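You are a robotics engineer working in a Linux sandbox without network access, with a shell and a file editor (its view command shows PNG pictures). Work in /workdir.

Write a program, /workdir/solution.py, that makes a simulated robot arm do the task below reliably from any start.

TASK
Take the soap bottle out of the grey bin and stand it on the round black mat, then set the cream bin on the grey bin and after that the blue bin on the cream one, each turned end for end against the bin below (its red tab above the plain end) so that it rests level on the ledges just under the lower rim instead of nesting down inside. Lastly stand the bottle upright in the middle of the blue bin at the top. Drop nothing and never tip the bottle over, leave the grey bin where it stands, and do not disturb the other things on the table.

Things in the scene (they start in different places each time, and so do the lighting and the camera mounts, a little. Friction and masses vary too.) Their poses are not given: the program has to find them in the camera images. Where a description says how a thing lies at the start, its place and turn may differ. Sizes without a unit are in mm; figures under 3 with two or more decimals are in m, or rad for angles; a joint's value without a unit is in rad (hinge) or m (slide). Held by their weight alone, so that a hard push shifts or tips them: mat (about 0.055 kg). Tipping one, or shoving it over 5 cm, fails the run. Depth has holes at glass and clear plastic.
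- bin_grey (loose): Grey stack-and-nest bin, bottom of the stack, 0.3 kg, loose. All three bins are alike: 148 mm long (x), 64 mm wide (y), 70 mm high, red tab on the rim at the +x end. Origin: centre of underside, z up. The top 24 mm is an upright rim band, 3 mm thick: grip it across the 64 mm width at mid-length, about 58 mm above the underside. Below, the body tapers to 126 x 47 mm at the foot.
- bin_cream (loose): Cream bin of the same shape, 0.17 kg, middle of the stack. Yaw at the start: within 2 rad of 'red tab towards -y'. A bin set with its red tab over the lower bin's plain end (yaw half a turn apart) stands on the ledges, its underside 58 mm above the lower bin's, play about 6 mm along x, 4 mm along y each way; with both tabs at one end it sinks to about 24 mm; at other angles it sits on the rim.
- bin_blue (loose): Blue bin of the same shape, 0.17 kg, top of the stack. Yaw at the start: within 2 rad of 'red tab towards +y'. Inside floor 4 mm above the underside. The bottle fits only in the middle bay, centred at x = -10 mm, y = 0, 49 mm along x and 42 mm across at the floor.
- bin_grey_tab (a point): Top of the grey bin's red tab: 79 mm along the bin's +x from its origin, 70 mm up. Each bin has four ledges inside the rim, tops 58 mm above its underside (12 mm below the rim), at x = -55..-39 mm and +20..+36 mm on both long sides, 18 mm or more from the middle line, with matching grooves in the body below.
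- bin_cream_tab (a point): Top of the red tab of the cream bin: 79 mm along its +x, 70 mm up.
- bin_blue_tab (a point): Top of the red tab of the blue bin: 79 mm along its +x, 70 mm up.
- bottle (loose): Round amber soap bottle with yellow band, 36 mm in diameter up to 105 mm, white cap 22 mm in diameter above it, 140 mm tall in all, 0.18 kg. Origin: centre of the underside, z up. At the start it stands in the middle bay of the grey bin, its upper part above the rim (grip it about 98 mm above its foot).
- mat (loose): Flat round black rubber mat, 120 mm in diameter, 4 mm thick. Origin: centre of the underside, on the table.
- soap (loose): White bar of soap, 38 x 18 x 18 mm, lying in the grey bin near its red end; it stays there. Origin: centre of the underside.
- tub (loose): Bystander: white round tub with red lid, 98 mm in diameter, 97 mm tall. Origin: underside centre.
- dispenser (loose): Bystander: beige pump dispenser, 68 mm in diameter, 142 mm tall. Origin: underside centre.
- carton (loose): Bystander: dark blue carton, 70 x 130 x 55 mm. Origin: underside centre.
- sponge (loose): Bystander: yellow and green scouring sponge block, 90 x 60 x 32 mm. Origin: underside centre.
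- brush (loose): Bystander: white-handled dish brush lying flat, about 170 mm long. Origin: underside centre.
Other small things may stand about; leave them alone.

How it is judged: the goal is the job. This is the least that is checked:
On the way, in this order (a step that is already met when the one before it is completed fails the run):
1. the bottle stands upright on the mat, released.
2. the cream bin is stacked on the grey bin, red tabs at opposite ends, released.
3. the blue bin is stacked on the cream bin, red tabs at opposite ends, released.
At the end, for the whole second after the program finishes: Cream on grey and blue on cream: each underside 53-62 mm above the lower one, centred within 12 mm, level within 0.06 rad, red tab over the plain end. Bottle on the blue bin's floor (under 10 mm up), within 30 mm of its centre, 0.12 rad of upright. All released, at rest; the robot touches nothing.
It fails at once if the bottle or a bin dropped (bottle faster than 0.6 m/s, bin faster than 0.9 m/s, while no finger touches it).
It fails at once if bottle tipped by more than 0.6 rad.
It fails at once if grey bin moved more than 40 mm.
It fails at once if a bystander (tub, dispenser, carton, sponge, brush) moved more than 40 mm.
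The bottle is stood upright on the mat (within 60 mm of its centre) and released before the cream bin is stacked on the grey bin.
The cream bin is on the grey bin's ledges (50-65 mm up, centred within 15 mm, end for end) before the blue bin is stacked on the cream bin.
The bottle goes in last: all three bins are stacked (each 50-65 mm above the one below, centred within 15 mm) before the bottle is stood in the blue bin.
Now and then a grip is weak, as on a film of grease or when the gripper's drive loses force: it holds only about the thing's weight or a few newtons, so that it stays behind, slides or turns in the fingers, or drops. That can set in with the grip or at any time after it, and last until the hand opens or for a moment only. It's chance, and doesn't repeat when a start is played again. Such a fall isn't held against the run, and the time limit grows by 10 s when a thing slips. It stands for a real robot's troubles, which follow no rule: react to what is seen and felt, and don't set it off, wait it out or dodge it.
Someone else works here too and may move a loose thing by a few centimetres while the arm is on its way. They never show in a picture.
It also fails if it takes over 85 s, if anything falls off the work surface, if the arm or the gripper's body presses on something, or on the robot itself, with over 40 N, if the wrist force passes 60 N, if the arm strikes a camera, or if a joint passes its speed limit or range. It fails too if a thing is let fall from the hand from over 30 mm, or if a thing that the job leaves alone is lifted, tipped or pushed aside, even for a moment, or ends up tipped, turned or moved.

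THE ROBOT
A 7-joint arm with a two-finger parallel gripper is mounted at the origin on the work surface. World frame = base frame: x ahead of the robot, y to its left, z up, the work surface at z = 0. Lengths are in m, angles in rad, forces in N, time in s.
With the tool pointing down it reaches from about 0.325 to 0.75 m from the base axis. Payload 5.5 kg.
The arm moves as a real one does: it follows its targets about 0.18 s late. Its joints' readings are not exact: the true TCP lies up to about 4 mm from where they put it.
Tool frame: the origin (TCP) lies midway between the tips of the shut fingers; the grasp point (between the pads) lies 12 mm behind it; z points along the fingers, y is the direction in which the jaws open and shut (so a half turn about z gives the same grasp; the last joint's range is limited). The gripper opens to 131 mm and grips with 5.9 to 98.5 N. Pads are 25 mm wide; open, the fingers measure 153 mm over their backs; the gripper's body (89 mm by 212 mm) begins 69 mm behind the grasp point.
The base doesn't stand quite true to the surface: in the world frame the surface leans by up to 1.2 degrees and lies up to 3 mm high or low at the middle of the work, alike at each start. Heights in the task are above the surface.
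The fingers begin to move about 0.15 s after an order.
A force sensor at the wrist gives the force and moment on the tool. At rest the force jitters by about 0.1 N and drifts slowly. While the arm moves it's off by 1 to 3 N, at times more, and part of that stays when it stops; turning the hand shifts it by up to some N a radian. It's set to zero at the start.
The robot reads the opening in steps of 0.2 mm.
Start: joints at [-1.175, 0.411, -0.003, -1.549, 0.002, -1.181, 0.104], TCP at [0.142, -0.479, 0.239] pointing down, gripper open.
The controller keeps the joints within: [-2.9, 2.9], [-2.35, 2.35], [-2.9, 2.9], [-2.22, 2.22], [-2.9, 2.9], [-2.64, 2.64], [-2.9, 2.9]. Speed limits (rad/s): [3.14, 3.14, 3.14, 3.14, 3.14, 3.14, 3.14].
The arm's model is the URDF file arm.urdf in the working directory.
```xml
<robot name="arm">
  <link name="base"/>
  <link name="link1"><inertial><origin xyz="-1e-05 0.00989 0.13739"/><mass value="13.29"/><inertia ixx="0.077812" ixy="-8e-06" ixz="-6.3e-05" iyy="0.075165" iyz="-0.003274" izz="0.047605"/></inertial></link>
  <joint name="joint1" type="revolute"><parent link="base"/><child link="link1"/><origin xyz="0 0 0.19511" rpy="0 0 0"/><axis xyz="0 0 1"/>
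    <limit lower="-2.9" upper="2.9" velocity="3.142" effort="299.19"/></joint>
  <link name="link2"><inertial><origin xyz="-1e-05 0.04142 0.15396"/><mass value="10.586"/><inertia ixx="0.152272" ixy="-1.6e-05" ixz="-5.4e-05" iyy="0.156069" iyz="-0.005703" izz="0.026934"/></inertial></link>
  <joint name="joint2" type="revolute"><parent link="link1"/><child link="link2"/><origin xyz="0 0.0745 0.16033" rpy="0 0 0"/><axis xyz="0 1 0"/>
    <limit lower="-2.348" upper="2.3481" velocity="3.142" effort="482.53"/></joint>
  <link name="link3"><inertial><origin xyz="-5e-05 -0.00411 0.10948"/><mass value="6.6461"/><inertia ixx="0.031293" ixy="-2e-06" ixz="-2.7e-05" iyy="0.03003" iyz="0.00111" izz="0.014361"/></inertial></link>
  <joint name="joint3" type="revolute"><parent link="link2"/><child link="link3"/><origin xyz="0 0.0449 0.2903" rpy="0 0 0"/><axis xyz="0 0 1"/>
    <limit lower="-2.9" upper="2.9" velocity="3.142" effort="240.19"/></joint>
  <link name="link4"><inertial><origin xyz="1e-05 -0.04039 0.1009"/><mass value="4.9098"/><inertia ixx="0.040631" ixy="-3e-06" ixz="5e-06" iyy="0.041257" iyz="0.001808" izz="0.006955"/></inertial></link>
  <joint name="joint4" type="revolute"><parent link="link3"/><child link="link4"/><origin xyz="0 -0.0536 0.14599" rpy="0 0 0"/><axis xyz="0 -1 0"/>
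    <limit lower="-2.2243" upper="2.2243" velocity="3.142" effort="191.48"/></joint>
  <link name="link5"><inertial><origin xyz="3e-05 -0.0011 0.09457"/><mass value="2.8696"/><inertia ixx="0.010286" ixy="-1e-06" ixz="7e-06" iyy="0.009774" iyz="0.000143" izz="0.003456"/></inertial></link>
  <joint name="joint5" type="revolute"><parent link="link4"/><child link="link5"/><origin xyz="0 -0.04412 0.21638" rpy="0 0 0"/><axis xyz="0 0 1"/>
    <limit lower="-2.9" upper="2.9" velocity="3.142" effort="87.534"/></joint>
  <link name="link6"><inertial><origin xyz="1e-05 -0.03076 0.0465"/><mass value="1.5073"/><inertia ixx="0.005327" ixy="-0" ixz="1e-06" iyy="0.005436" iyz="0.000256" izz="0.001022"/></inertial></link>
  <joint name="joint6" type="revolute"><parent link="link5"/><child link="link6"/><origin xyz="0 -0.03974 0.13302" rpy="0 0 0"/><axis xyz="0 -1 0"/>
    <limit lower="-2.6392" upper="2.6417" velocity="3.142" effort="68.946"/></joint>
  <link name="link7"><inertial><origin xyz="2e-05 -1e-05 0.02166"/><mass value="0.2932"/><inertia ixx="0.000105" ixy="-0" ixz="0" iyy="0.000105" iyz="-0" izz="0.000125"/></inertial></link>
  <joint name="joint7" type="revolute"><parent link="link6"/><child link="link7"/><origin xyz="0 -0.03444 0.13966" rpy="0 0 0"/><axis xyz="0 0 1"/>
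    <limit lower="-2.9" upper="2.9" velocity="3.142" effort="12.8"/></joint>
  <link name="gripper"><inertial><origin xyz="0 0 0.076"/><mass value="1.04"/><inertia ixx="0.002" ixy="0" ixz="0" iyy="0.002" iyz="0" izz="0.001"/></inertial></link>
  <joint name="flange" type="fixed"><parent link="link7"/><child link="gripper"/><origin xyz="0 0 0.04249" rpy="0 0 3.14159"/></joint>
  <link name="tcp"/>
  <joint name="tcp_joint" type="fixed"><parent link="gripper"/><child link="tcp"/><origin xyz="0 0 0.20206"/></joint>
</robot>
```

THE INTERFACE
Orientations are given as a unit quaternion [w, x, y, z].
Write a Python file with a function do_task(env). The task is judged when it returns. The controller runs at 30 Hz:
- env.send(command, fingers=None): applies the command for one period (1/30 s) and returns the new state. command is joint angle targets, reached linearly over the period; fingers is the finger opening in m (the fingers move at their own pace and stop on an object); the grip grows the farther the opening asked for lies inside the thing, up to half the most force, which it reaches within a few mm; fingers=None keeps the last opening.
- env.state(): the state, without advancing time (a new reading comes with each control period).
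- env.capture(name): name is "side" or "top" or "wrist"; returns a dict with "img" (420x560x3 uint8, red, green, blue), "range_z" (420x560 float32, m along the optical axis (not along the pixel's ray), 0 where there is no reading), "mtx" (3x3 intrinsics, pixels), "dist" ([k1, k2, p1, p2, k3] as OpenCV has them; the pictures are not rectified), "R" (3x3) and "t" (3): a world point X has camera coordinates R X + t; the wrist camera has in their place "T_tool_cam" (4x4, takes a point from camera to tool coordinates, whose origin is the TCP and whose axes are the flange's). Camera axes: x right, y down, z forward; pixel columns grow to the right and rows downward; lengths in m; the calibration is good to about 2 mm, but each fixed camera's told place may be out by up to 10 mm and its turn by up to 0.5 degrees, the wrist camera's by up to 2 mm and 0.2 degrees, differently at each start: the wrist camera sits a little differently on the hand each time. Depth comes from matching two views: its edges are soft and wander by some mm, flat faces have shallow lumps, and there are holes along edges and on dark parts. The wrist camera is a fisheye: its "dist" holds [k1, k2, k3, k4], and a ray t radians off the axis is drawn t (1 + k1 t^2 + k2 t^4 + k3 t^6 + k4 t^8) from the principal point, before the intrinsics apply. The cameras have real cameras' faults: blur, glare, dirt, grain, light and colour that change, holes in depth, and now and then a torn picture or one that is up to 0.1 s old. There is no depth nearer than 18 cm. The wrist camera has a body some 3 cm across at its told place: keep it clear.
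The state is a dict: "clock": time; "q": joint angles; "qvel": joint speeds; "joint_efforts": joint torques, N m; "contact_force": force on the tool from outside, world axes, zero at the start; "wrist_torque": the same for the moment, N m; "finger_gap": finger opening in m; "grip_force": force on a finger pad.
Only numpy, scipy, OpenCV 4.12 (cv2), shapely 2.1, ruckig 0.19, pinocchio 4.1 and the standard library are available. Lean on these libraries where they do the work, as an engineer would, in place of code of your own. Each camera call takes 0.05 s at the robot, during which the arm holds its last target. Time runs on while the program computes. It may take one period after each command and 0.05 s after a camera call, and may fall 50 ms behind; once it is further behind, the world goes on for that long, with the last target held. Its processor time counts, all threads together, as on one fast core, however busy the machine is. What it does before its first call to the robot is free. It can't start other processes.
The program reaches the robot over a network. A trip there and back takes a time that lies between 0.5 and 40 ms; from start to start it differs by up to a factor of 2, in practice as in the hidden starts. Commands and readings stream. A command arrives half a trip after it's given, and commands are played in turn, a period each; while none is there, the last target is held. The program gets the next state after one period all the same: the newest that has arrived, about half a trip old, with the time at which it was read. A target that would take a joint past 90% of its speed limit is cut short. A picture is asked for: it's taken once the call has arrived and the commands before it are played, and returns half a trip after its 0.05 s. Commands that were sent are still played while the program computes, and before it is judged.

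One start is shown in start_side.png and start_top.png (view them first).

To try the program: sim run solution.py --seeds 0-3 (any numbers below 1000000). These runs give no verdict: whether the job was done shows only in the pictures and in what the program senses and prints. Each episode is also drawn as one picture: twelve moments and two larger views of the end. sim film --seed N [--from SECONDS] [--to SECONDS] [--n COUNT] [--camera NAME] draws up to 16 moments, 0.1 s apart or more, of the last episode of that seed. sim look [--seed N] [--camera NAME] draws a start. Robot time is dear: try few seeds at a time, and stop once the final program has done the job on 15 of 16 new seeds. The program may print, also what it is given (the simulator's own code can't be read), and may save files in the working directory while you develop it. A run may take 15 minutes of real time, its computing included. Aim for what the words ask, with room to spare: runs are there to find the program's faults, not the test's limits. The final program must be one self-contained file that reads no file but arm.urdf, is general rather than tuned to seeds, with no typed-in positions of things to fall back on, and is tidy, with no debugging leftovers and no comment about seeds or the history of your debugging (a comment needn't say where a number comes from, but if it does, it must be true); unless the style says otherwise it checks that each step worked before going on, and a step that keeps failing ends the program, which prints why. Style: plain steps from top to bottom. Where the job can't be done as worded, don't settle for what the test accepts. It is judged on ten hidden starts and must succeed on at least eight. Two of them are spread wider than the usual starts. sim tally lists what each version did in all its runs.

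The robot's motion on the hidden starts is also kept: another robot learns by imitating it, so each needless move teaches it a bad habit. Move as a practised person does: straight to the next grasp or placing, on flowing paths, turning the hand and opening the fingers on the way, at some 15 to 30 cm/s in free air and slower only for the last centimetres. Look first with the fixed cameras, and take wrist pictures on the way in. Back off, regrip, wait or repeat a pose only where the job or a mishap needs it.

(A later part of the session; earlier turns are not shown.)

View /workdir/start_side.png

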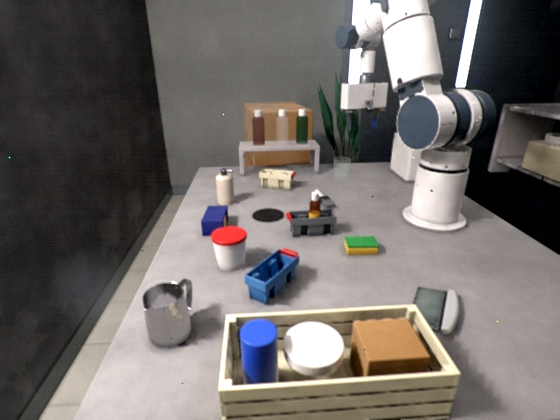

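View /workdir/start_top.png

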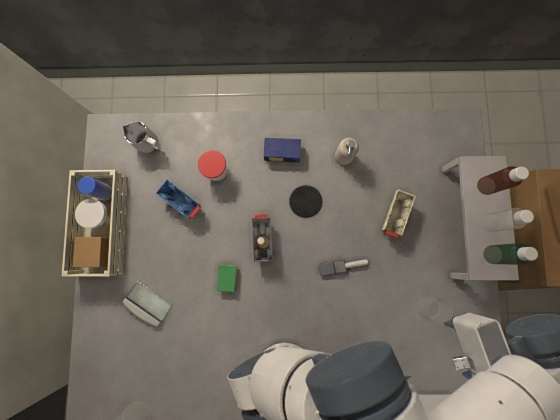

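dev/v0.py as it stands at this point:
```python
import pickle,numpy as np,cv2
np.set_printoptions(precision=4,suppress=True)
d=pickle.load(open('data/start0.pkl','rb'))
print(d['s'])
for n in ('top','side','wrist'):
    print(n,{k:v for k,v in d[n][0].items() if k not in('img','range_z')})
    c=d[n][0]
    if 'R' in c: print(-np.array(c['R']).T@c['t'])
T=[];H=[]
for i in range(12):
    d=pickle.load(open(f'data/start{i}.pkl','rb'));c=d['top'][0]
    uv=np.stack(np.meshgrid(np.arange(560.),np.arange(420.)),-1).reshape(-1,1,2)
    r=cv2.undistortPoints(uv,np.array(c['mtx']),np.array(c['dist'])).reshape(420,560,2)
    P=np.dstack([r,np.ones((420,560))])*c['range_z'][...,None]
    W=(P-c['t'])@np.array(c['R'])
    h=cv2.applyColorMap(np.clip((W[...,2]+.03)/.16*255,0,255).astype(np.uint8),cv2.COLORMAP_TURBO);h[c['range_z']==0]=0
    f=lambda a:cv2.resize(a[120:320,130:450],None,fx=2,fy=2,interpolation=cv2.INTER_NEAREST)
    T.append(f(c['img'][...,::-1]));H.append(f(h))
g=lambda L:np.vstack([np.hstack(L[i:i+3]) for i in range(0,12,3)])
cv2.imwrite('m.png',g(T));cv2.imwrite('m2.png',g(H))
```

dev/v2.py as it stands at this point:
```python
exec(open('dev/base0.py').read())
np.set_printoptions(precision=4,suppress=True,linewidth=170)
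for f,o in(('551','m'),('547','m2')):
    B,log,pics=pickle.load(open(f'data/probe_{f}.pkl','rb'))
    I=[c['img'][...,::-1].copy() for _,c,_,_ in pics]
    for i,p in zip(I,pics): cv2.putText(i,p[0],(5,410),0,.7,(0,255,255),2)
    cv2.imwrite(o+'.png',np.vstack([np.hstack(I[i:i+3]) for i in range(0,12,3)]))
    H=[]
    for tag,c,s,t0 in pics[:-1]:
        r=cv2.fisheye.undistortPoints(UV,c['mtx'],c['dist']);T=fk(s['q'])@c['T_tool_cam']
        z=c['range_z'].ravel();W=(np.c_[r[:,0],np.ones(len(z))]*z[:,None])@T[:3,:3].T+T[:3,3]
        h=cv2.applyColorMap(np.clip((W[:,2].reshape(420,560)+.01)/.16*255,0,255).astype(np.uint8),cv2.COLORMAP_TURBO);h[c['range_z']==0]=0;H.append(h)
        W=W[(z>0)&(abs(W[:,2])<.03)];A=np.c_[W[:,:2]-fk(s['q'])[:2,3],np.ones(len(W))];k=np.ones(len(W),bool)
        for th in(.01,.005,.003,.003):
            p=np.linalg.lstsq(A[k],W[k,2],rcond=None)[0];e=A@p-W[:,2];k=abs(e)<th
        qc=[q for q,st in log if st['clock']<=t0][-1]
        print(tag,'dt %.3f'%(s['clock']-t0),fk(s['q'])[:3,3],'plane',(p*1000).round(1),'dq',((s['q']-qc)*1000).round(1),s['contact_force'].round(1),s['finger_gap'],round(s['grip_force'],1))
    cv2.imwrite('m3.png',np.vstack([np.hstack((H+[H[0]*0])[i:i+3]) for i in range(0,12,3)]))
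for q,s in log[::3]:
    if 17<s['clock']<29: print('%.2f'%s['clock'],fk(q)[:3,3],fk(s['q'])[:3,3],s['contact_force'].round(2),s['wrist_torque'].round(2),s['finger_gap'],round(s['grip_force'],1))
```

```bash
cd /workdir; cat > dev/a_vision.py <<'E'
"""Bottle onto the mat, cream and blue bins stacked end for end, bottle into the top bin.

The fixed cameras give the layout; the wrist camera finds each thing again on the way in.
Everything is worked out in the table frame: the world frame levelled to the work surface.
A pose is [x, y, z, yaw, pitch]. The hand's pose is that of its TCP, with z up, the jaws
along y and the wrist camera on the +x side.
"""
import itertools
from dataclasses import dataclass

import cv2
import numpy as np
import pinocchio as pin
import ruckig

cv2.setNumThreads(1)

BIN_HALF = np.array([0.074, 0.032])
BIN_HEIGHT, BIN_WALL, BIN_FLOOR, LEDGE_HEIGHT = 0.070, 0.003, 0.004, 0.058
TAB_END, TAB_HALF_WIDTH, BAY_X = 0.084, 0.023, -0.010
BOTTLE_RADIUS, BOTTLE_HEIGHT, SHOULDER_HEIGHT, CAP_RADIUS = 0.018, 0.140, 0.105, 0.011
MAT_RADIUS, MAT_HEIGHT = 0.060, 0.004

PERIOD = 1 / 30
TOOL_DOWN = np.diag([1.0, -1.0, -1.0, 1.0])


class Mishap(Exception):
    """Something went wrong that another try may put right."""


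# ---------------------------------------------------------------- geometry

def wrap(angle):
    return (angle + np.pi) % (2 * np.pi) - np.pi


def pose(x=0.0, y=0.0, z=0.0, yaw=0.0, pitch=0.0):
    return np.array([x, y, z, yaw, pitch])


def matrix(p):
    return pin.SE3(pin.rpy.rpyToMatrix(0.0, p[4], p[3]), p[:3].copy()).homogeneous


def pose_of(frame, near_yaw=0.0):
    """Pose of a 4x4 frame, roll left out, with the yaw wound nearest to near_yaw."""
    yaw = np.arctan2(frame[1, 0], frame[0, 0])
    return pose(*frame[:3, 3], near_yaw + wrap(yaw - near_yaw), -np.arcsin(frame[2, 0]))


def compose(p, local):
    return pose_of(matrix(p) @ matrix(local), p[3] + local[3])


def inverse(p):
    return pose_of(np.linalg.inv(matrix(p)), -p[3])


def transform(frame, points):
    return points @ frame[:3, :3].T + frame[:3, 3]


def into(frame, points):
    return (points - frame[:3, 3]) @ frame[:3, :3]


def grid(*axes):
    return np.stack(np.meshgrid(*axes, indexing="ij"), -1).reshape(-1, len(axes))


def box_points(low, high, count=4):
    return grid(*np.linspace(low, high, count).T)


def apart(a, b):
    return np.linalg.norm(a[..., :2] - b[..., :2], axis=-1)


def fit_plane(points, tolerances):
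    """[a, b, c] of z = a x + b y + c, refitted to the points within each tolerance in turn."""
    terms = np.c_[points[:, :2], np.ones(len(points))]
    plane = np.array([0.0, 0.0, np.median(points[:, 2])])
    for tolerance in tolerances:
        near = np.abs(terms @ plane - points[:, 2]) < tolerance
        plane = np.linalg.lstsq(terms[near], points[near, 2], rcond=None)[0]
    return plane


def plane_tilt(plane):
    """Rotation that takes the z axis to the plane's normal."""
    normal = np.array([-plane[0], -plane[1], 1.0])
    return pin.Quaternion.FromTwoVectors(np.array([0.0, 0.0, 1.0]), normal).matrix()


# ---------------------------------------------------------------- pictures

class View:
    """One colour and depth picture, placed in space by the camera's frame."""

    rays = {}

    def __init__(self, name, shot, frame):
        self.image, self.mtx, self.dist = shot["img"], shot["mtx"], shot["dist"]
        self.lens = cv2.fisheye if name == "wrist" else cv2
        self.frame = frame.copy()
        depth = np.where(shot["range_z"] > 0, shot["range_z"], np.nan)
        if name not in self.rays:
            pixels = grid(*map(np.arange, depth.shape))[:, None, ::-1].astype(np.float32)
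            flat = self.lens.undistortPoints(pixels, self.mtx, self.dist)
            self.rays[name] = cv2.convertPointsToHomogeneous(flat).reshape(*depth.shape, 3)
        self.points = cv2.transform(self.rays[name] * depth[..., None], frame[:3])
        self.hidden = np.zeros(depth.shape, np.uint8)

    def move(self, change):
        self.frame = change @ self.frame
        self.points = cv2.transform(self.points, change[:3])

    def project(self, points):
        local = into(self.frame, points).reshape(-1, 1, 3)
        if self.lens is cv2.fisheye:
            return cv2.fisheye.distortPoints(local[..., :2] / local[..., 2:], self.mtx, self.dist)[:, 0]
        return cv2.projectPoints(local, np.zeros(3), np.zeros(3), self.mtx, self.dist)[0][:, 0]

    def hide(self, points):
        """Mark the pixels behind the convex hull of the points as showing nothing of use."""
        cv2.fillConvexPoly(self.hidden, cv2.convexHull(self.project(points).round().astype(np.int32)), 1)

    def sample(self, pixels):
        """Colour, height and visibility at a 2-D array of pixel positions."""
        at = pixels.astype(np.float32)
        colour = cv2.remap(self.image, at, None, cv2.INTER_LINEAR).astype(np.float32)
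        height = cv2.remap(self.points, at, None, cv2.INTER_NEAREST)[..., 2]
        seen = cv2.remap(self.hidden, at, None, cv2.INTER_NEAREST, borderValue=1) == 0
        return colour, np.where(seen, height, np.nan), seen

    def plan(self, centre, radius, cell):
        """The picture sampled on a level square about centre, with rows along x."""
        half = int(radius / cell)
        axis = np.arange(-half, half + 1) * cell
        pixels = self.project(grid(axis, axis, [0.0]) + centre[:3])
        return self.sample(pixels.reshape(len(axis), len(axis), 2))

    def table_plane(self):
        points = self.points[::5, ::5].reshape(-1, 3)
        points = points[(np.abs(points[:, 2]) < 0.035) & in_work_area(points)]
        return fit_plane(points, (0.015, 0.008, 0.004, 0.003)) if len(points) > 200 else None


def in_work_area(points):
    radius = np.hypot(points[..., 0], points[..., 1])
    return (points[..., 0] > 0.12) & (radius > 0.22) & (radius < 0.92)


def is_red(colour):
    red, green, blue = np.moveaxis(colour.astype(np.float32), -1, 0)
    return (red > 1.3 * np.maximum(green, blue) + 6) & (green - blue < 0.3 * (red - blue))


def edge_points(corners, height):
    """Rows of [point, normal] along the sides of a level polyline."""
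    rows = []
    for a, b in itertools.pairwise(np.array(corners)):
        length = np.linalg.norm(b - a)
        along = (b - a) / length
        for distance in np.linspace(0.002, length - 0.002, max(4, int(length / 0.004))):
            rows.append([*(a + distance * along), height, along[1], -along[0], 0.0])
    return np.array(rows)


def circle_points(radius, height):
    """Rows of [point, normal] round a level circle."""
    angle = np.linspace(0, 2 * np.pi, 48, endpoint=False)
    normal = np.c_[np.cos(angle), np.sin(angle), np.zeros(len(angle))]
    return np.c_[normal * radius + [0, 0, height], normal]


CORNERS = np.array([[1, 1], [-1, 1], [-1, -1], [1, -1], [1, 1]])
RIM_EDGES = np.vstack([
    edge_points(CORNERS * (BIN_HALF - BIN_WALL), BIN_HEIGHT),
    edge_points([*CORNERS[:4] * BIN_HALF, (BIN_HALF[0], -TAB_HALF_WIDTH), (TAB_END, -TAB_HALF_WIDTH),
                 (TAB_END, TAB_HALF_WIDTH), (BIN_HALF[0], TAB_HALF_WIDTH), BIN_HALF], BIN_HEIGHT)])


def fit_edges(view, edges, frame, reach, turn=0.0):
    """Slide and turn a frame in its own plane until the model edges lie on colour edges."""
    step = 0.00025
    half = int((1.5 * reach + turn * TAB_END) / step) + 8
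    across = np.arange(-half, half + 1) * step
    lines = edges[:, None, :3] + across[:, None] * edges[:, None, 3:]
    pixels = view.project(transform(frame, lines.reshape(-1, 3))).reshape(len(edges), -1, 2)
    colour, _, seen = view.sample(pixels)
    slope = np.gradient(cv2.GaussianBlur(np.sqrt(colour), (9, 1), 1.5), axis=1)
    contrast = np.linalg.norm(slope, axis=2)
    strength = contrast / (contrast + 0.15)
    strength = np.where(seen, strength - strength[seen].mean(), 0.0) if seen.any() else 0 * strength
    lever = np.c_[edges[:, 3:5], edges[:, 0] * edges[:, 4] - edges[:, 1] * edges[:, 3]] / step
    middle = np.arange(len(edges)) * len(across) + half + 0.5
    best = np.zeros(3)
    for scale, count in ((1.0, 13), (0.17, 7)):
        axis = np.linspace(-scale, scale, count)
        trials = best + grid(axis * reach, axis * reach, np.unique(axis * turn))
        scores = strength.take((trials @ lever.T + middle).astype(int), mode="clip").sum(axis=1)
        best = trials[scores.argmax()]
    return frame @ matrix(pose(best[0], best[1], yaw=best[2]))


def bin_template(cell):
    """Weights for [at rim height, red] over a bin seen from above, rows along its x."""
    x, y = np.meshgrid(*(np.arange(-n, n + 1) * cell for n in (int(0.094 / cell), int(0.043 / cell))),
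                       indexing="ij")
    rim = np.maximum(np.abs(x) - BIN_HALF[0], np.abs(y) - BIN_HALF[1])
    tab = np.maximum(np.abs(x - 0.0775) - 0.0065, np.abs(y) - TAB_HALF_WIDTH)
    outline = np.minimum(rim, tab)
    raised = 1.0 * ((outline < 0.001) & (rim > -0.006)) - 0.6 * (outline > 0.003) - 0.3 * (rim < -0.021)
    red = np.where(tab < 0.001, 2.0, np.where(tab > 0.010, -2.0, 0.0))
    return np.dstack([raised, red]).astype(np.float32)


def match_bin(view, guess, reach, turn, cell):
    """Pose of the upright bin near guess that best explains the depth and the red tab, or None."""
    rim = guess[2] + BIN_HEIGHT
    colour, height, seen = view.plan(guess + pose(z=BIN_HEIGHT), reach + 0.105, cell)
    seen &= ~(height > rim + 0.012)
    raised = np.nan_to_num(np.clip((height - rim + 0.024) / 0.012, -1, 1))
    evidence = (np.dstack([raised, is_red(colour) & (raised >= 0)]) * seen[..., None]).astype(np.float32)
    template = bin_template(cell)
    slack = int(reach / cell)
    size = np.array(template.shape[1::-1]) + 2 * slack
    best_score, found, patch = 0.0, None, None
    for yaw in guess[3] + np.linspace(-turn, turn, 2 * int(turn * 0.04 / cell) + 1):
        cos, sin = np.cos(yaw), np.sin(yaw)
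        spin = np.array([[cos, sin], [-sin, cos]])
        warp = np.c_[spin, len(evidence) // 2 - spin @ (size // 2)]
        turned = cv2.warpAffine(evidence, warp, tuple(size), flags=cv2.INTER_LINEAR | cv2.WARP_INVERSE_MAP)
        _, score, _, (col, row) = cv2.minMaxLoc(cv2.matchTemplate(turned, template, cv2.TM_CCORR))
        if score > best_score:
            shift = spin.T @ [row - slack, col - slack] * cell
            best_score, found = score, pose(*(guess[:2] + shift), guess[2], yaw)
            patch = turned[row:row + template.shape[0], col:col + template.shape[1], 0]
    if found is None:
        return None
    votes = patch * template[..., 0]
    rim_area = votes[template[..., 0] > 0].sum() * cell ** 2
    DBG('match', votes.sum() / np.abs(votes).sum(), rim_area * 1e6)
    return found if votes.sum() > 0.55 * np.abs(votes).sum() and rim_area > 250e-6 else None


def find_bin(view, guess):
    """Exact pose of the bin standing near guess in a wrist view, or None."""
    rough = match_bin(view, guess, 0.06, 0.45, 0.002)
    if rough is None:
        return None
    DBG('rough', rough)
    return pose_of(fit_edges(view, RIM_EDGES, matrix(rough), 0.004, 0.06), rough[3])


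def find_bottle(view, guess, reach=0.07):
    """Pose of the upright bottle near guess, from the top of its cap, or None."""
    top = guess[2] + BOTTLE_HEIGHT
    mask = (np.abs(view.points[..., 2] - top) < 0.010) & (view.hidden == 0)
    count, labels, stats, _ = cv2.connectedComponentsWithStats(mask.astype(np.uint8))
    points, labels = view.points[mask], labels[mask]
    caps = []
    for label in range(1, count):
        if stats[label, cv2.CC_STAT_AREA] >= 8:
            centre, radius = cv2.minEnclosingCircle(points[labels == label, :2] * 1000)
            found = pose(*np.array(centre) / 1000, guess[2])
            if 0.6 < radius / 1000 / CAP_RADIUS < 1.5 and apart(found, guess) < reach:
                caps.append(found)
    if not caps:
        return None
    rough = min(caps, key=lambda cap: apart(cap, guess))
    DBG('rough', rough)
    return pose_of(fit_edges(view, circle_points(CAP_RADIUS, BOTTLE_HEIGHT), matrix(rough), 0.003))


def find_mat(view, guess, reach=0.07):
    """Pose of the flat disc near guess that is darker than the table all round, or None."""
    cell = 0.004
    colour, height, seen = view.plan(guess + pose(z=MAT_HEIGHT), reach + MAT_RADIUS + 0.012, cell)
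    flat = cv2.erode((seen & ~(np.abs(height) > 0.016)).astype(np.uint8), np.ones((3, 3)))
    shade = cv2.GaussianBlur(np.log(colour.mean(axis=2) + 5), (3, 3), 0)
    slope = np.dstack(np.gradient(shade))
    slope *= (flat / (np.linalg.norm(slope, axis=2) + 0.05))[..., None]
    half = int(MAT_RADIUS / cell) + 2
    offset = np.moveaxis(np.mgrid[-half:half + 1, -half:half + 1], 0, -1) * cell
    ring = np.abs(np.linalg.norm(offset, axis=2) - MAT_RADIUS) < 0.75 * cell
    template = (offset / MAT_RADIUS * ring[..., None] / ring.sum()).astype(np.float32)
    scores = cv2.matchTemplate(slope, template, cv2.TM_CCORR)
    _, score, _, (col, row) = cv2.minMaxLoc(scores)
    DBG('mat', score)
    return guess + pose(*(np.array([row, col]) - len(scores) // 2) * cell) if score > 0.22 else None


def find_all_bins(view):
    """Pose and colour of each bin that stands on the table in the top view."""
    mask = is_red(view.image) & (np.abs(view.points[..., 2] - BIN_HEIGHT + 0.004) < 0.016)
    count, labels = cv2.connectedComponents(cv2.dilate(mask.astype(np.uint8), np.ones((3, 3))))
    bins = []
    for label in range(1, count):
        tab = view.points[mask & (labels == label)]
        centre = pose(*tab[:, :2].mean(axis=0))
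        if len(tab) < 8 or not in_work_area(centre):
            continue
        found = match_bin(view, centre, 0.09, np.pi, 0.003)
        if found is not None and all(apart(found, other) > 0.04 for other, _ in bins):
            inside = box_points([-0.065, -0.028, BIN_HEIGHT], [0.065, 0.028, BIN_HEIGHT], 8)
            colour = view.sample(view.project(transform(matrix(found), inside))[None])[0]
            bins.append((found, np.median(colour[0], axis=0)))
    return bins


def fixed_view(env, name, table):
    """A fixed camera's view, levelled by the surface it sees, and that surface as it was seen."""
    shot = env.capture(name)
    view = View(name, shot, np.linalg.inv(pin.SE3(shot["R"], shot["t"]).homogeneous @ table))
    plane = view.table_plane()
    if plane is None:
        raise Mishap(f"the {name} camera shows no table")
    eye, level = view.frame[:3, 3], plane_tilt(plane).T
    lowered = eye - [0, 0, plane @ [eye[0], eye[1], 1]]
    view.move(pin.SE3(level, lowered - level @ eye).homogeneous)
    return view, plane

E
cat > dev/t1.py <<'E'
import pickle,time
def DBG(*a): print('   ',*a)
exec(open('dev/a_vision.py').read())
np.set_printoptions(precision=4,suppress=True,linewidth=170)
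class E:
    def __init__(s,d): s.d=d
    def capture(s,n): return s.d[n][0]
for i in range(12):
    View.rays={}
    t=time.time();v,p=fixed_view(E(pickle.load(open(f'data/start{i}.pkl','rb'))),'top',np.eye(4));t1=time.time()
    B=find_all_bins(v);t2=time.time();m=find_mat(v,pose(.5,0),.45);t3=time.time()
    print(i,m,t1-t,t2-t1,t3-t2)
    for b,c in B: print('  B',b,c,find_bottle(v,b+pose(z=.004),.04))
E
python3 dev/t1.py
cat > dev/t2.py <<'E'
exec(open('dev/base0.py').read())
def DBG(*a): print('   ',*a,end='')
exec(open('dev/a_vision.py').read())
np.set_printoptions(precision=4,suppress=True,linewidth=170)
O=[]
for f in('551','547'):
    B,log,pics=pickle.load(open(f'data/probe_{f}.pkl','rb'));View.rays={}
    for tag,c,s,_ in pics[:-1]:
        n=tag.split('_')[0]
        if n not in('grey','blue','cream','peek'):continue
        t=time.time()
        H=fk(s['q'])@TOOL_DOWN;v=View('wrist',c,fk(s['q'])@c['T_tool_cam']);v.hidden[292:]=1
        pl=v.table_plane();v.move(matrix(pose(z=-pl@[H[0,3],H[1,3],1])))
        if n=='peek': v.hide(transform(H,box_points([-.08,-.035,.02],[.086 if f=='551' else .076,.035,.02])));n='blue'
        g=pose(*B[n][:2],0,B[n][2]);r=find_bin(v,g);print('\n',tag,r,time.time()-t)
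        im=cv2.resize(c['img'][...,::-1],None,fx=2,fy=2)
        P=transform(matrix(r),RIM_EDGES[:,:3]) if r is not None else np.zeros((1,3))
        if n=='grey':
            b=find_bottle(v,g+pose(z=.004));print(b);P=np.r_[P,transform(matrix(b),circle_points(.011,.14)[::2,:3])]
        for u in v.project(P): cv2.circle(im,tuple((u*2+.5).round().astype(int)),1,(0,255,0),-1)
        O.append(im[80:640,420:820])
cv2.imwrite('m.png',np.vstack([np.hstack(O[i:i+4]) for i in range(0,16,4)]))
E
python3 dev/t2.py
```

View /workdir/m.png

```text
    match 0.24534507 -1909.2104
    match 0.85434026 833.1657
    match 0.8463981 461.60812
    match 0.7095557 -9.959038
    mat 0.8100172281265259
0 [ 0.704 -0.044  0.     0.     0.   ] 0.03982424736022949 0.43726587295532227 0.044098854064941406
  B [ 0.5591 -0.3699  0.     -1.839   0.    ] [116.  112.5  93.5] None
  B [ 0.5183  0.1926  0.     -1.4559  0.    ] [63.5 75.5 95. ] None
    match 0.32769346 -1269.8591
    match 0.72182274 147.72939
    match 0.863089 730.11255
    match 0.7847348 374.4118
    mat 0.8466463088989258
1 [ 0.688 -0.076  0.     0.     0.   ] 0.02864813804626465 0.42666149139404297 0.027064800262451172
  B [ 0.4357  0.3019  0.     -0.5364  0.    ] [148.5 150.  132. ] None
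  B [ 0.3514 -0.2584  0.     -1.4559  0.    ] [ 52.5  82.  122. ] None
    match 0.31242263 -1378.1876
    match 0.35116613 -1060.3286
    match 0.24629638 -2025.3705
    match 0.8851761 1367.6029
    match 0.82215697 574.75757
    match 0.89695346 1673.6003
    mat 0.8625666499137878
2 [0.636 0.096 0.    0.    0.   ] 0.03079676628112793 0.6353027820587158 0.024486541748046875
  B [ 0.5149  0.3961  0.     -0.2299  0.    ] [28. 49. 74.] None
    rough [ 0.5342 -0.0483  0.004   0.      0.    ]
  B [ 0.529  -0.0562  0.     -2.2221  0.    ] [55.5 51.  42.5] [ 0.5377 -0.0505  0.004   0.     -0.    ]
  B [ 0.477  -0.3959  0.     -3.1416  0.    ] [116. 110.  90.] None
    match 0.31983787 -1524.6722
    match 0.33624014 -226.35187
    match 0.29865184 -1299.2686
    match 0.8133605 421.6485
    match 0.7868844 275.01785
    match 0.7824045 309.1949
    mat 0.863986611366272
3 [ 0.676 -0.012  0.     0.     0.   ] 0.02809429168701172 0.627694845199585 0.029810667037963867
  B [ 0.5853 -0.2896  0.      1.5325  0.    ] [31. 50. 77.] None
    rough [ 0.5058 -0.006   0.004   0.      0.    ]
  B [ 0.4999 -0.0169  0.     -1.9156  0.    ] [57.5 58.  58.5] [ 0.5068 -0.0057  0.004   0.     -0.    ]
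  B [ 0.4258  0.4091  0.     -1.6857  0.    ] [115. 110.  92.] None
    match 0.33155474 -970.4801
    match 0.7342796 102.59844
    match 0.8183997 759.53625
    match 0.87467134 918.55853
    mat 0.8715676069259644
4 [0.696 0.028 0.    0.    0.   ] 0.029079675674438477 0.428239107131958 0.026912450790405273
  B [ 0.515  -0.3175  0.     -1.3792  0.    ] [29.  47.5 69. ] None
  B [ 0.3927  0.3812  0.     -2.7585  0.    ] [100.5  96.   77. ] None
    match 0.33073777 -1874.4874
    match 0.36158496 -1162.0305
    match 0.7673679 336.37347
    match 0.7813005 537.8111
    match 0.806353 671.3918
    mat 0.8530839085578918
5 [0.656 0.168 0.    0.    0.   ] 0.027789831161499023 0.5454139709472656 0.024916410446166992
    rough [0.5942 0.0193 0.004  0.     0.    ]
  B [ 0.5874  0.0095  0.     -2.2221  0.    ] [70.5 71.5 78. ] [ 0.5977  0.0183  0.004   0.     -0.    ]
  B [ 0.4984 -0.4015  0.      1.226   0.    ] [125.5 129.  122. ] None
  B [ 0.4352  0.3992  0.     -2.6052  0.    ] [ 48.   74.  113.5] None
    match 0.37402368 -128.23058
    match 0.22814995 -2040.812
    match 0.74459183 266.3895
    match 0.9334984 1366.8053
    match 0.8649284 828.84
    mat 0.8787312507629395
6 [0.628 0.02  0.    0.    0.   ] 0.02865457534790039 0.543921709060669 0.027313947677612305
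    rough [ 0.559  -0.0995  0.004   0.      0.    ]
  B [ 0.5686 -0.1038  0.     -0.3065  0.    ] [74.5 70.5 63. ] [ 0.5615 -0.101   0.004   0.     -0.    ]
  B [ 0.4301 -0.3804  0.     -0.2299  0.    ] [116. 109.  94.] None
  B [ 0.4081  0.3805  0.     -0.5364  0.    ] [30.5 53.  86. ] None
    match 0.38801315 -989.5845
    match 0.29864454 -1694.7145
    match 0.94121027 1483.512
    match 0.93260616 1360.7021
    match 0.6878171 -43.13322
    mat 0.8663139343261719
7 [ 0.696 -0.016  0.     0.     0.   ] 0.029471158981323242 0.5464169979095459 0.026205778121948242
  B [ 0.4791  0.3268  0.     -0.4597  0.    ] [117.  110.   85.5] None
  B [ 0.5853 -0.3846  0.      3.065   0.    ] [38.  52.5 79. ] None
    match 0.23650467 -1967.2734
    match 0.28998283 -1758.3219
    match 0.32414797 -1480.2914
    match 0.72971684 57.09348
    match 0.7917468 535.2512
    match 0.86395955 834.7594
    mat 0.8756165504455566
8 [ 0.648 -0.004  0.     0.     0.   ] 0.030646562576293945 0.6681580543518066 0.02419877052307129
  B [0.4147 0.216  0.     0.5364 0.    ] [118.5 111.   93.5] None
  B [ 0.4983 -0.4233  0.      2.7585  0.    ] [25.5 42.  65. ] None
    match 0.28453344 -1367.0431
    match 0.34072623 -1322.789
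    match 0.7004234 93.451096
    match 0.9357752 1676.6765
    match 0.827351 544.1712
    match 0.7175542 1396.5863
    mat 0.8555393218994141
9 [0.564 0.188 0.    0.    0.   ] 0.03006434440612793 0.6567394733428955 0.03235340118408203
  B [0.3831 0.4033 0.     0.     0.    ] [ 72. 100. 138.] None
  B [ 0.3669 -0.3854  0.      1.0727  0.    ] [166.5 161.5 132.5] None
  B [0.371  0.6395 0.     1.6091 0.    ] [194.  166.5 126.5] None
    match 0.29801 -1719.3055
    match 0.7429491 50.07797
    match 0.74030524 104.350586
    match 0.85631037 659.94824
    mat 0.8693867325782776
10 [ 0.604 -0.132  0.     0.     0.   ] 0.030916213989257812 0.43605613708496094 0.029261112213134766
  B [ 0.5227 -0.3167  0.     -1.5325  0.    ] [38.5 59.5 89.5] None
    match 0.3814982 -560.66846
    match 0.76090366 233.6124
    match 0.77260214 273.7397
    match 0.8145292 556.69525
    match 0.7979565 328.52606
    mat 0.8232576847076416
11 [0.572 0.056 0.    0.    0.   ] 0.027864456176757812 0.5624914169311523 0.0301358699798584
  B [ 0.5946  0.2254  0.     -1.6857  0.    ] [207. 203. 174.] None
  B [ 0.4373 -0.4217  0.     -1.4559  0.    ] [ 75.   94.  114.5] None
    rough [ 0.5417 -0.1253  0.004   0.      0.    ]
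  B [ 0.5315 -0.1181  0.      2.8351  0.    ] [120.5 122.  113. ] [ 0.5445 -0.1257  0.004   0.     -0.    ]
    match 0.9612525 2596.5078    rough [0.5586 0.048  0.     0.5856 0.    ]
 grey_hi [ 0.5585  0.0469  0.      0.5722 -0.    ] 0.07450652122497559
    rough [0.5483 0.0395 0.004  0.     0.    ][ 0.5485  0.0404  0.004   0.     -0.    ]
    match 0.95137644 1767.2803    rough [0.5575 0.0497 0.     0.5856 0.    ]
 grey_lo [ 0.5577  0.0469  0.      0.5722 -0.    ] 0.0437626838684082
    rough [0.5487 0.0401 0.004  0.     0.    ][ 0.5482  0.0395  0.004   0.     -0.    ]
    match 0.9848085 2516.3518    rough [ 0.3638 -0.2581  0.     -1.4897  0.    ]
 blue_hi [ 0.3618 -0.2585  0.     -1.4763 -0.    ] 0.044602394104003906
    match 0.98818755 2042.1483    rough [ 0.3638 -0.2581  0.     -1.4897  0.    ]
 blue_lo [ 0.3624 -0.2573  0.     -1.4731 -0.    ] 0.04949808120727539
    match 0.97984946 2610.034    rough [ 0.4559  0.3094  0.     -0.5827  0.    ]
 cream_hi [ 0.4539  0.3088  0.     -0.5827 -0.    ] 0.04909372329711914
    match 0.99595237 2113.0615    rough [ 0.4542  0.3105  0.     -0.5827  0.    ]
 cream_lo [ 0.454   0.309   0.     -0.5793 -0.    ] 0.048575401306152344
    match 0.69070953 -94.82422
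 peek_hi None 0.040402889251708984
    match 0.85298544 -68.69922
 peek_lo None 0.042005062103271484
    match 0.9142043 2142.5583    rough [ 0.5375 -0.0478  0.     -2.1636  0.    ]
 grey_hi [ 0.5374 -0.0515  0.     -2.1836 -0.    ] 0.057332515716552734
    rough [ 0.5419 -0.0445  0.004   0.      0.    ][ 0.5427 -0.044   0.004   0.     -0.    ]
    match 0.9465966 1529.0305    rough [ 0.5363 -0.0489  0.     -2.2136  0.    ]
 grey_lo [ 0.5357 -0.0534  0.     -2.1836 -0.    ] 0.045787811279296875
    rough [ 0.5408 -0.0446  0.004   0.      0.    ][ 0.5426 -0.0428  0.004   0.     -0.    ]
    match 0.9911034 2671.851    rough [ 0.522   0.4075  0.     -0.2045  0.    ]
 blue_hi [ 0.521   0.4063  0.     -0.1979 -0.    ] 0.04293179512023926
    match 0.97281164 1775.0518    rough [ 0.522   0.4075  0.     -0.2045  0.    ]
 blue_lo [ 0.5197  0.4073  0.     -0.2045 -0.    ] 0.04553675651550293
    match 0.9322982 2123.0596    rough [ 0.4853 -0.3904  0.      3.0817  0.    ]
 cream_hi [ 0.4825 -0.3916  0.      3.0751 -0.    ] 0.04272603988647461
    match 0.97378707 1222.5728    rough [ 0.4834 -0.3883  0.      3.0817  0.    ]
 cream_lo [ 0.483  -0.391   0.      3.0783 -0.    ] 0.05063343048095703
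    match 0.9722185 932.4719    rough [ 0.522   0.4075  0.     -0.2045  0.    ]
 peek_hi [ 0.52    0.407   0.     -0.2013 -0.    ] 0.04766082763671875
    match 0.9548322 876.3815    rough [ 0.522   0.4075  0.     -0.2045  0.    ]
 peek_lo [ 0.5198  0.407   0.     -0.2011 -0.    ] 0.047894954681396484
```

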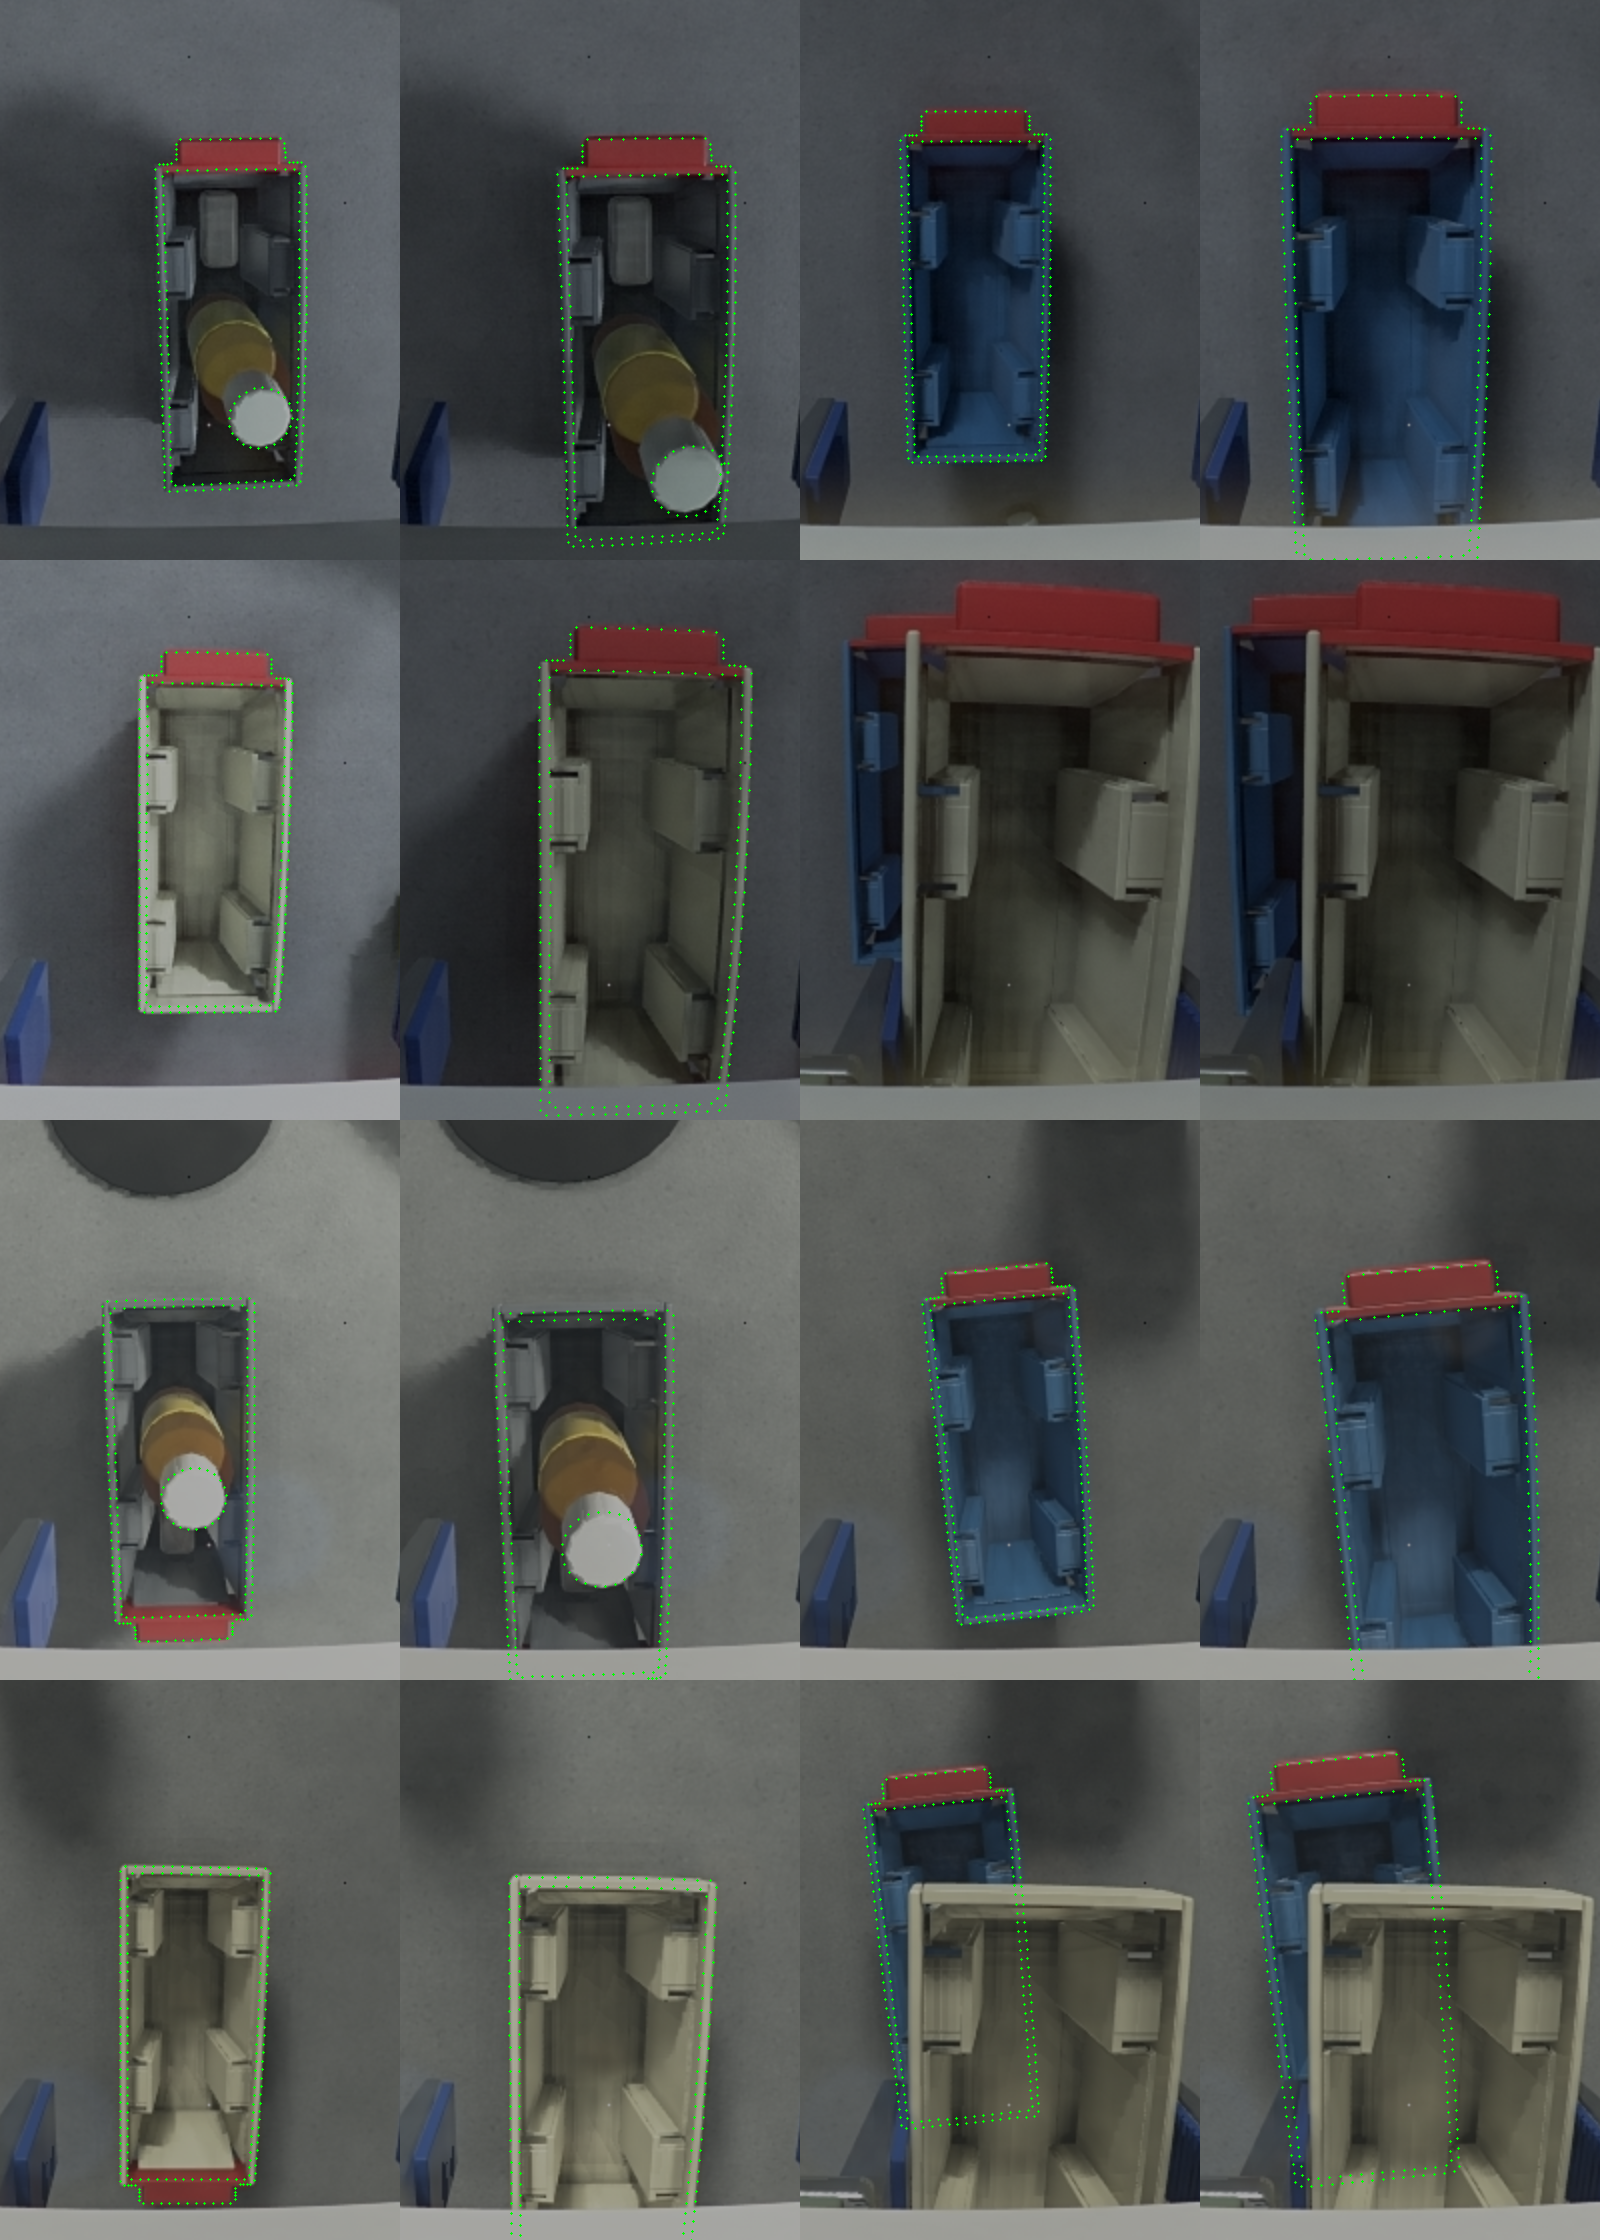

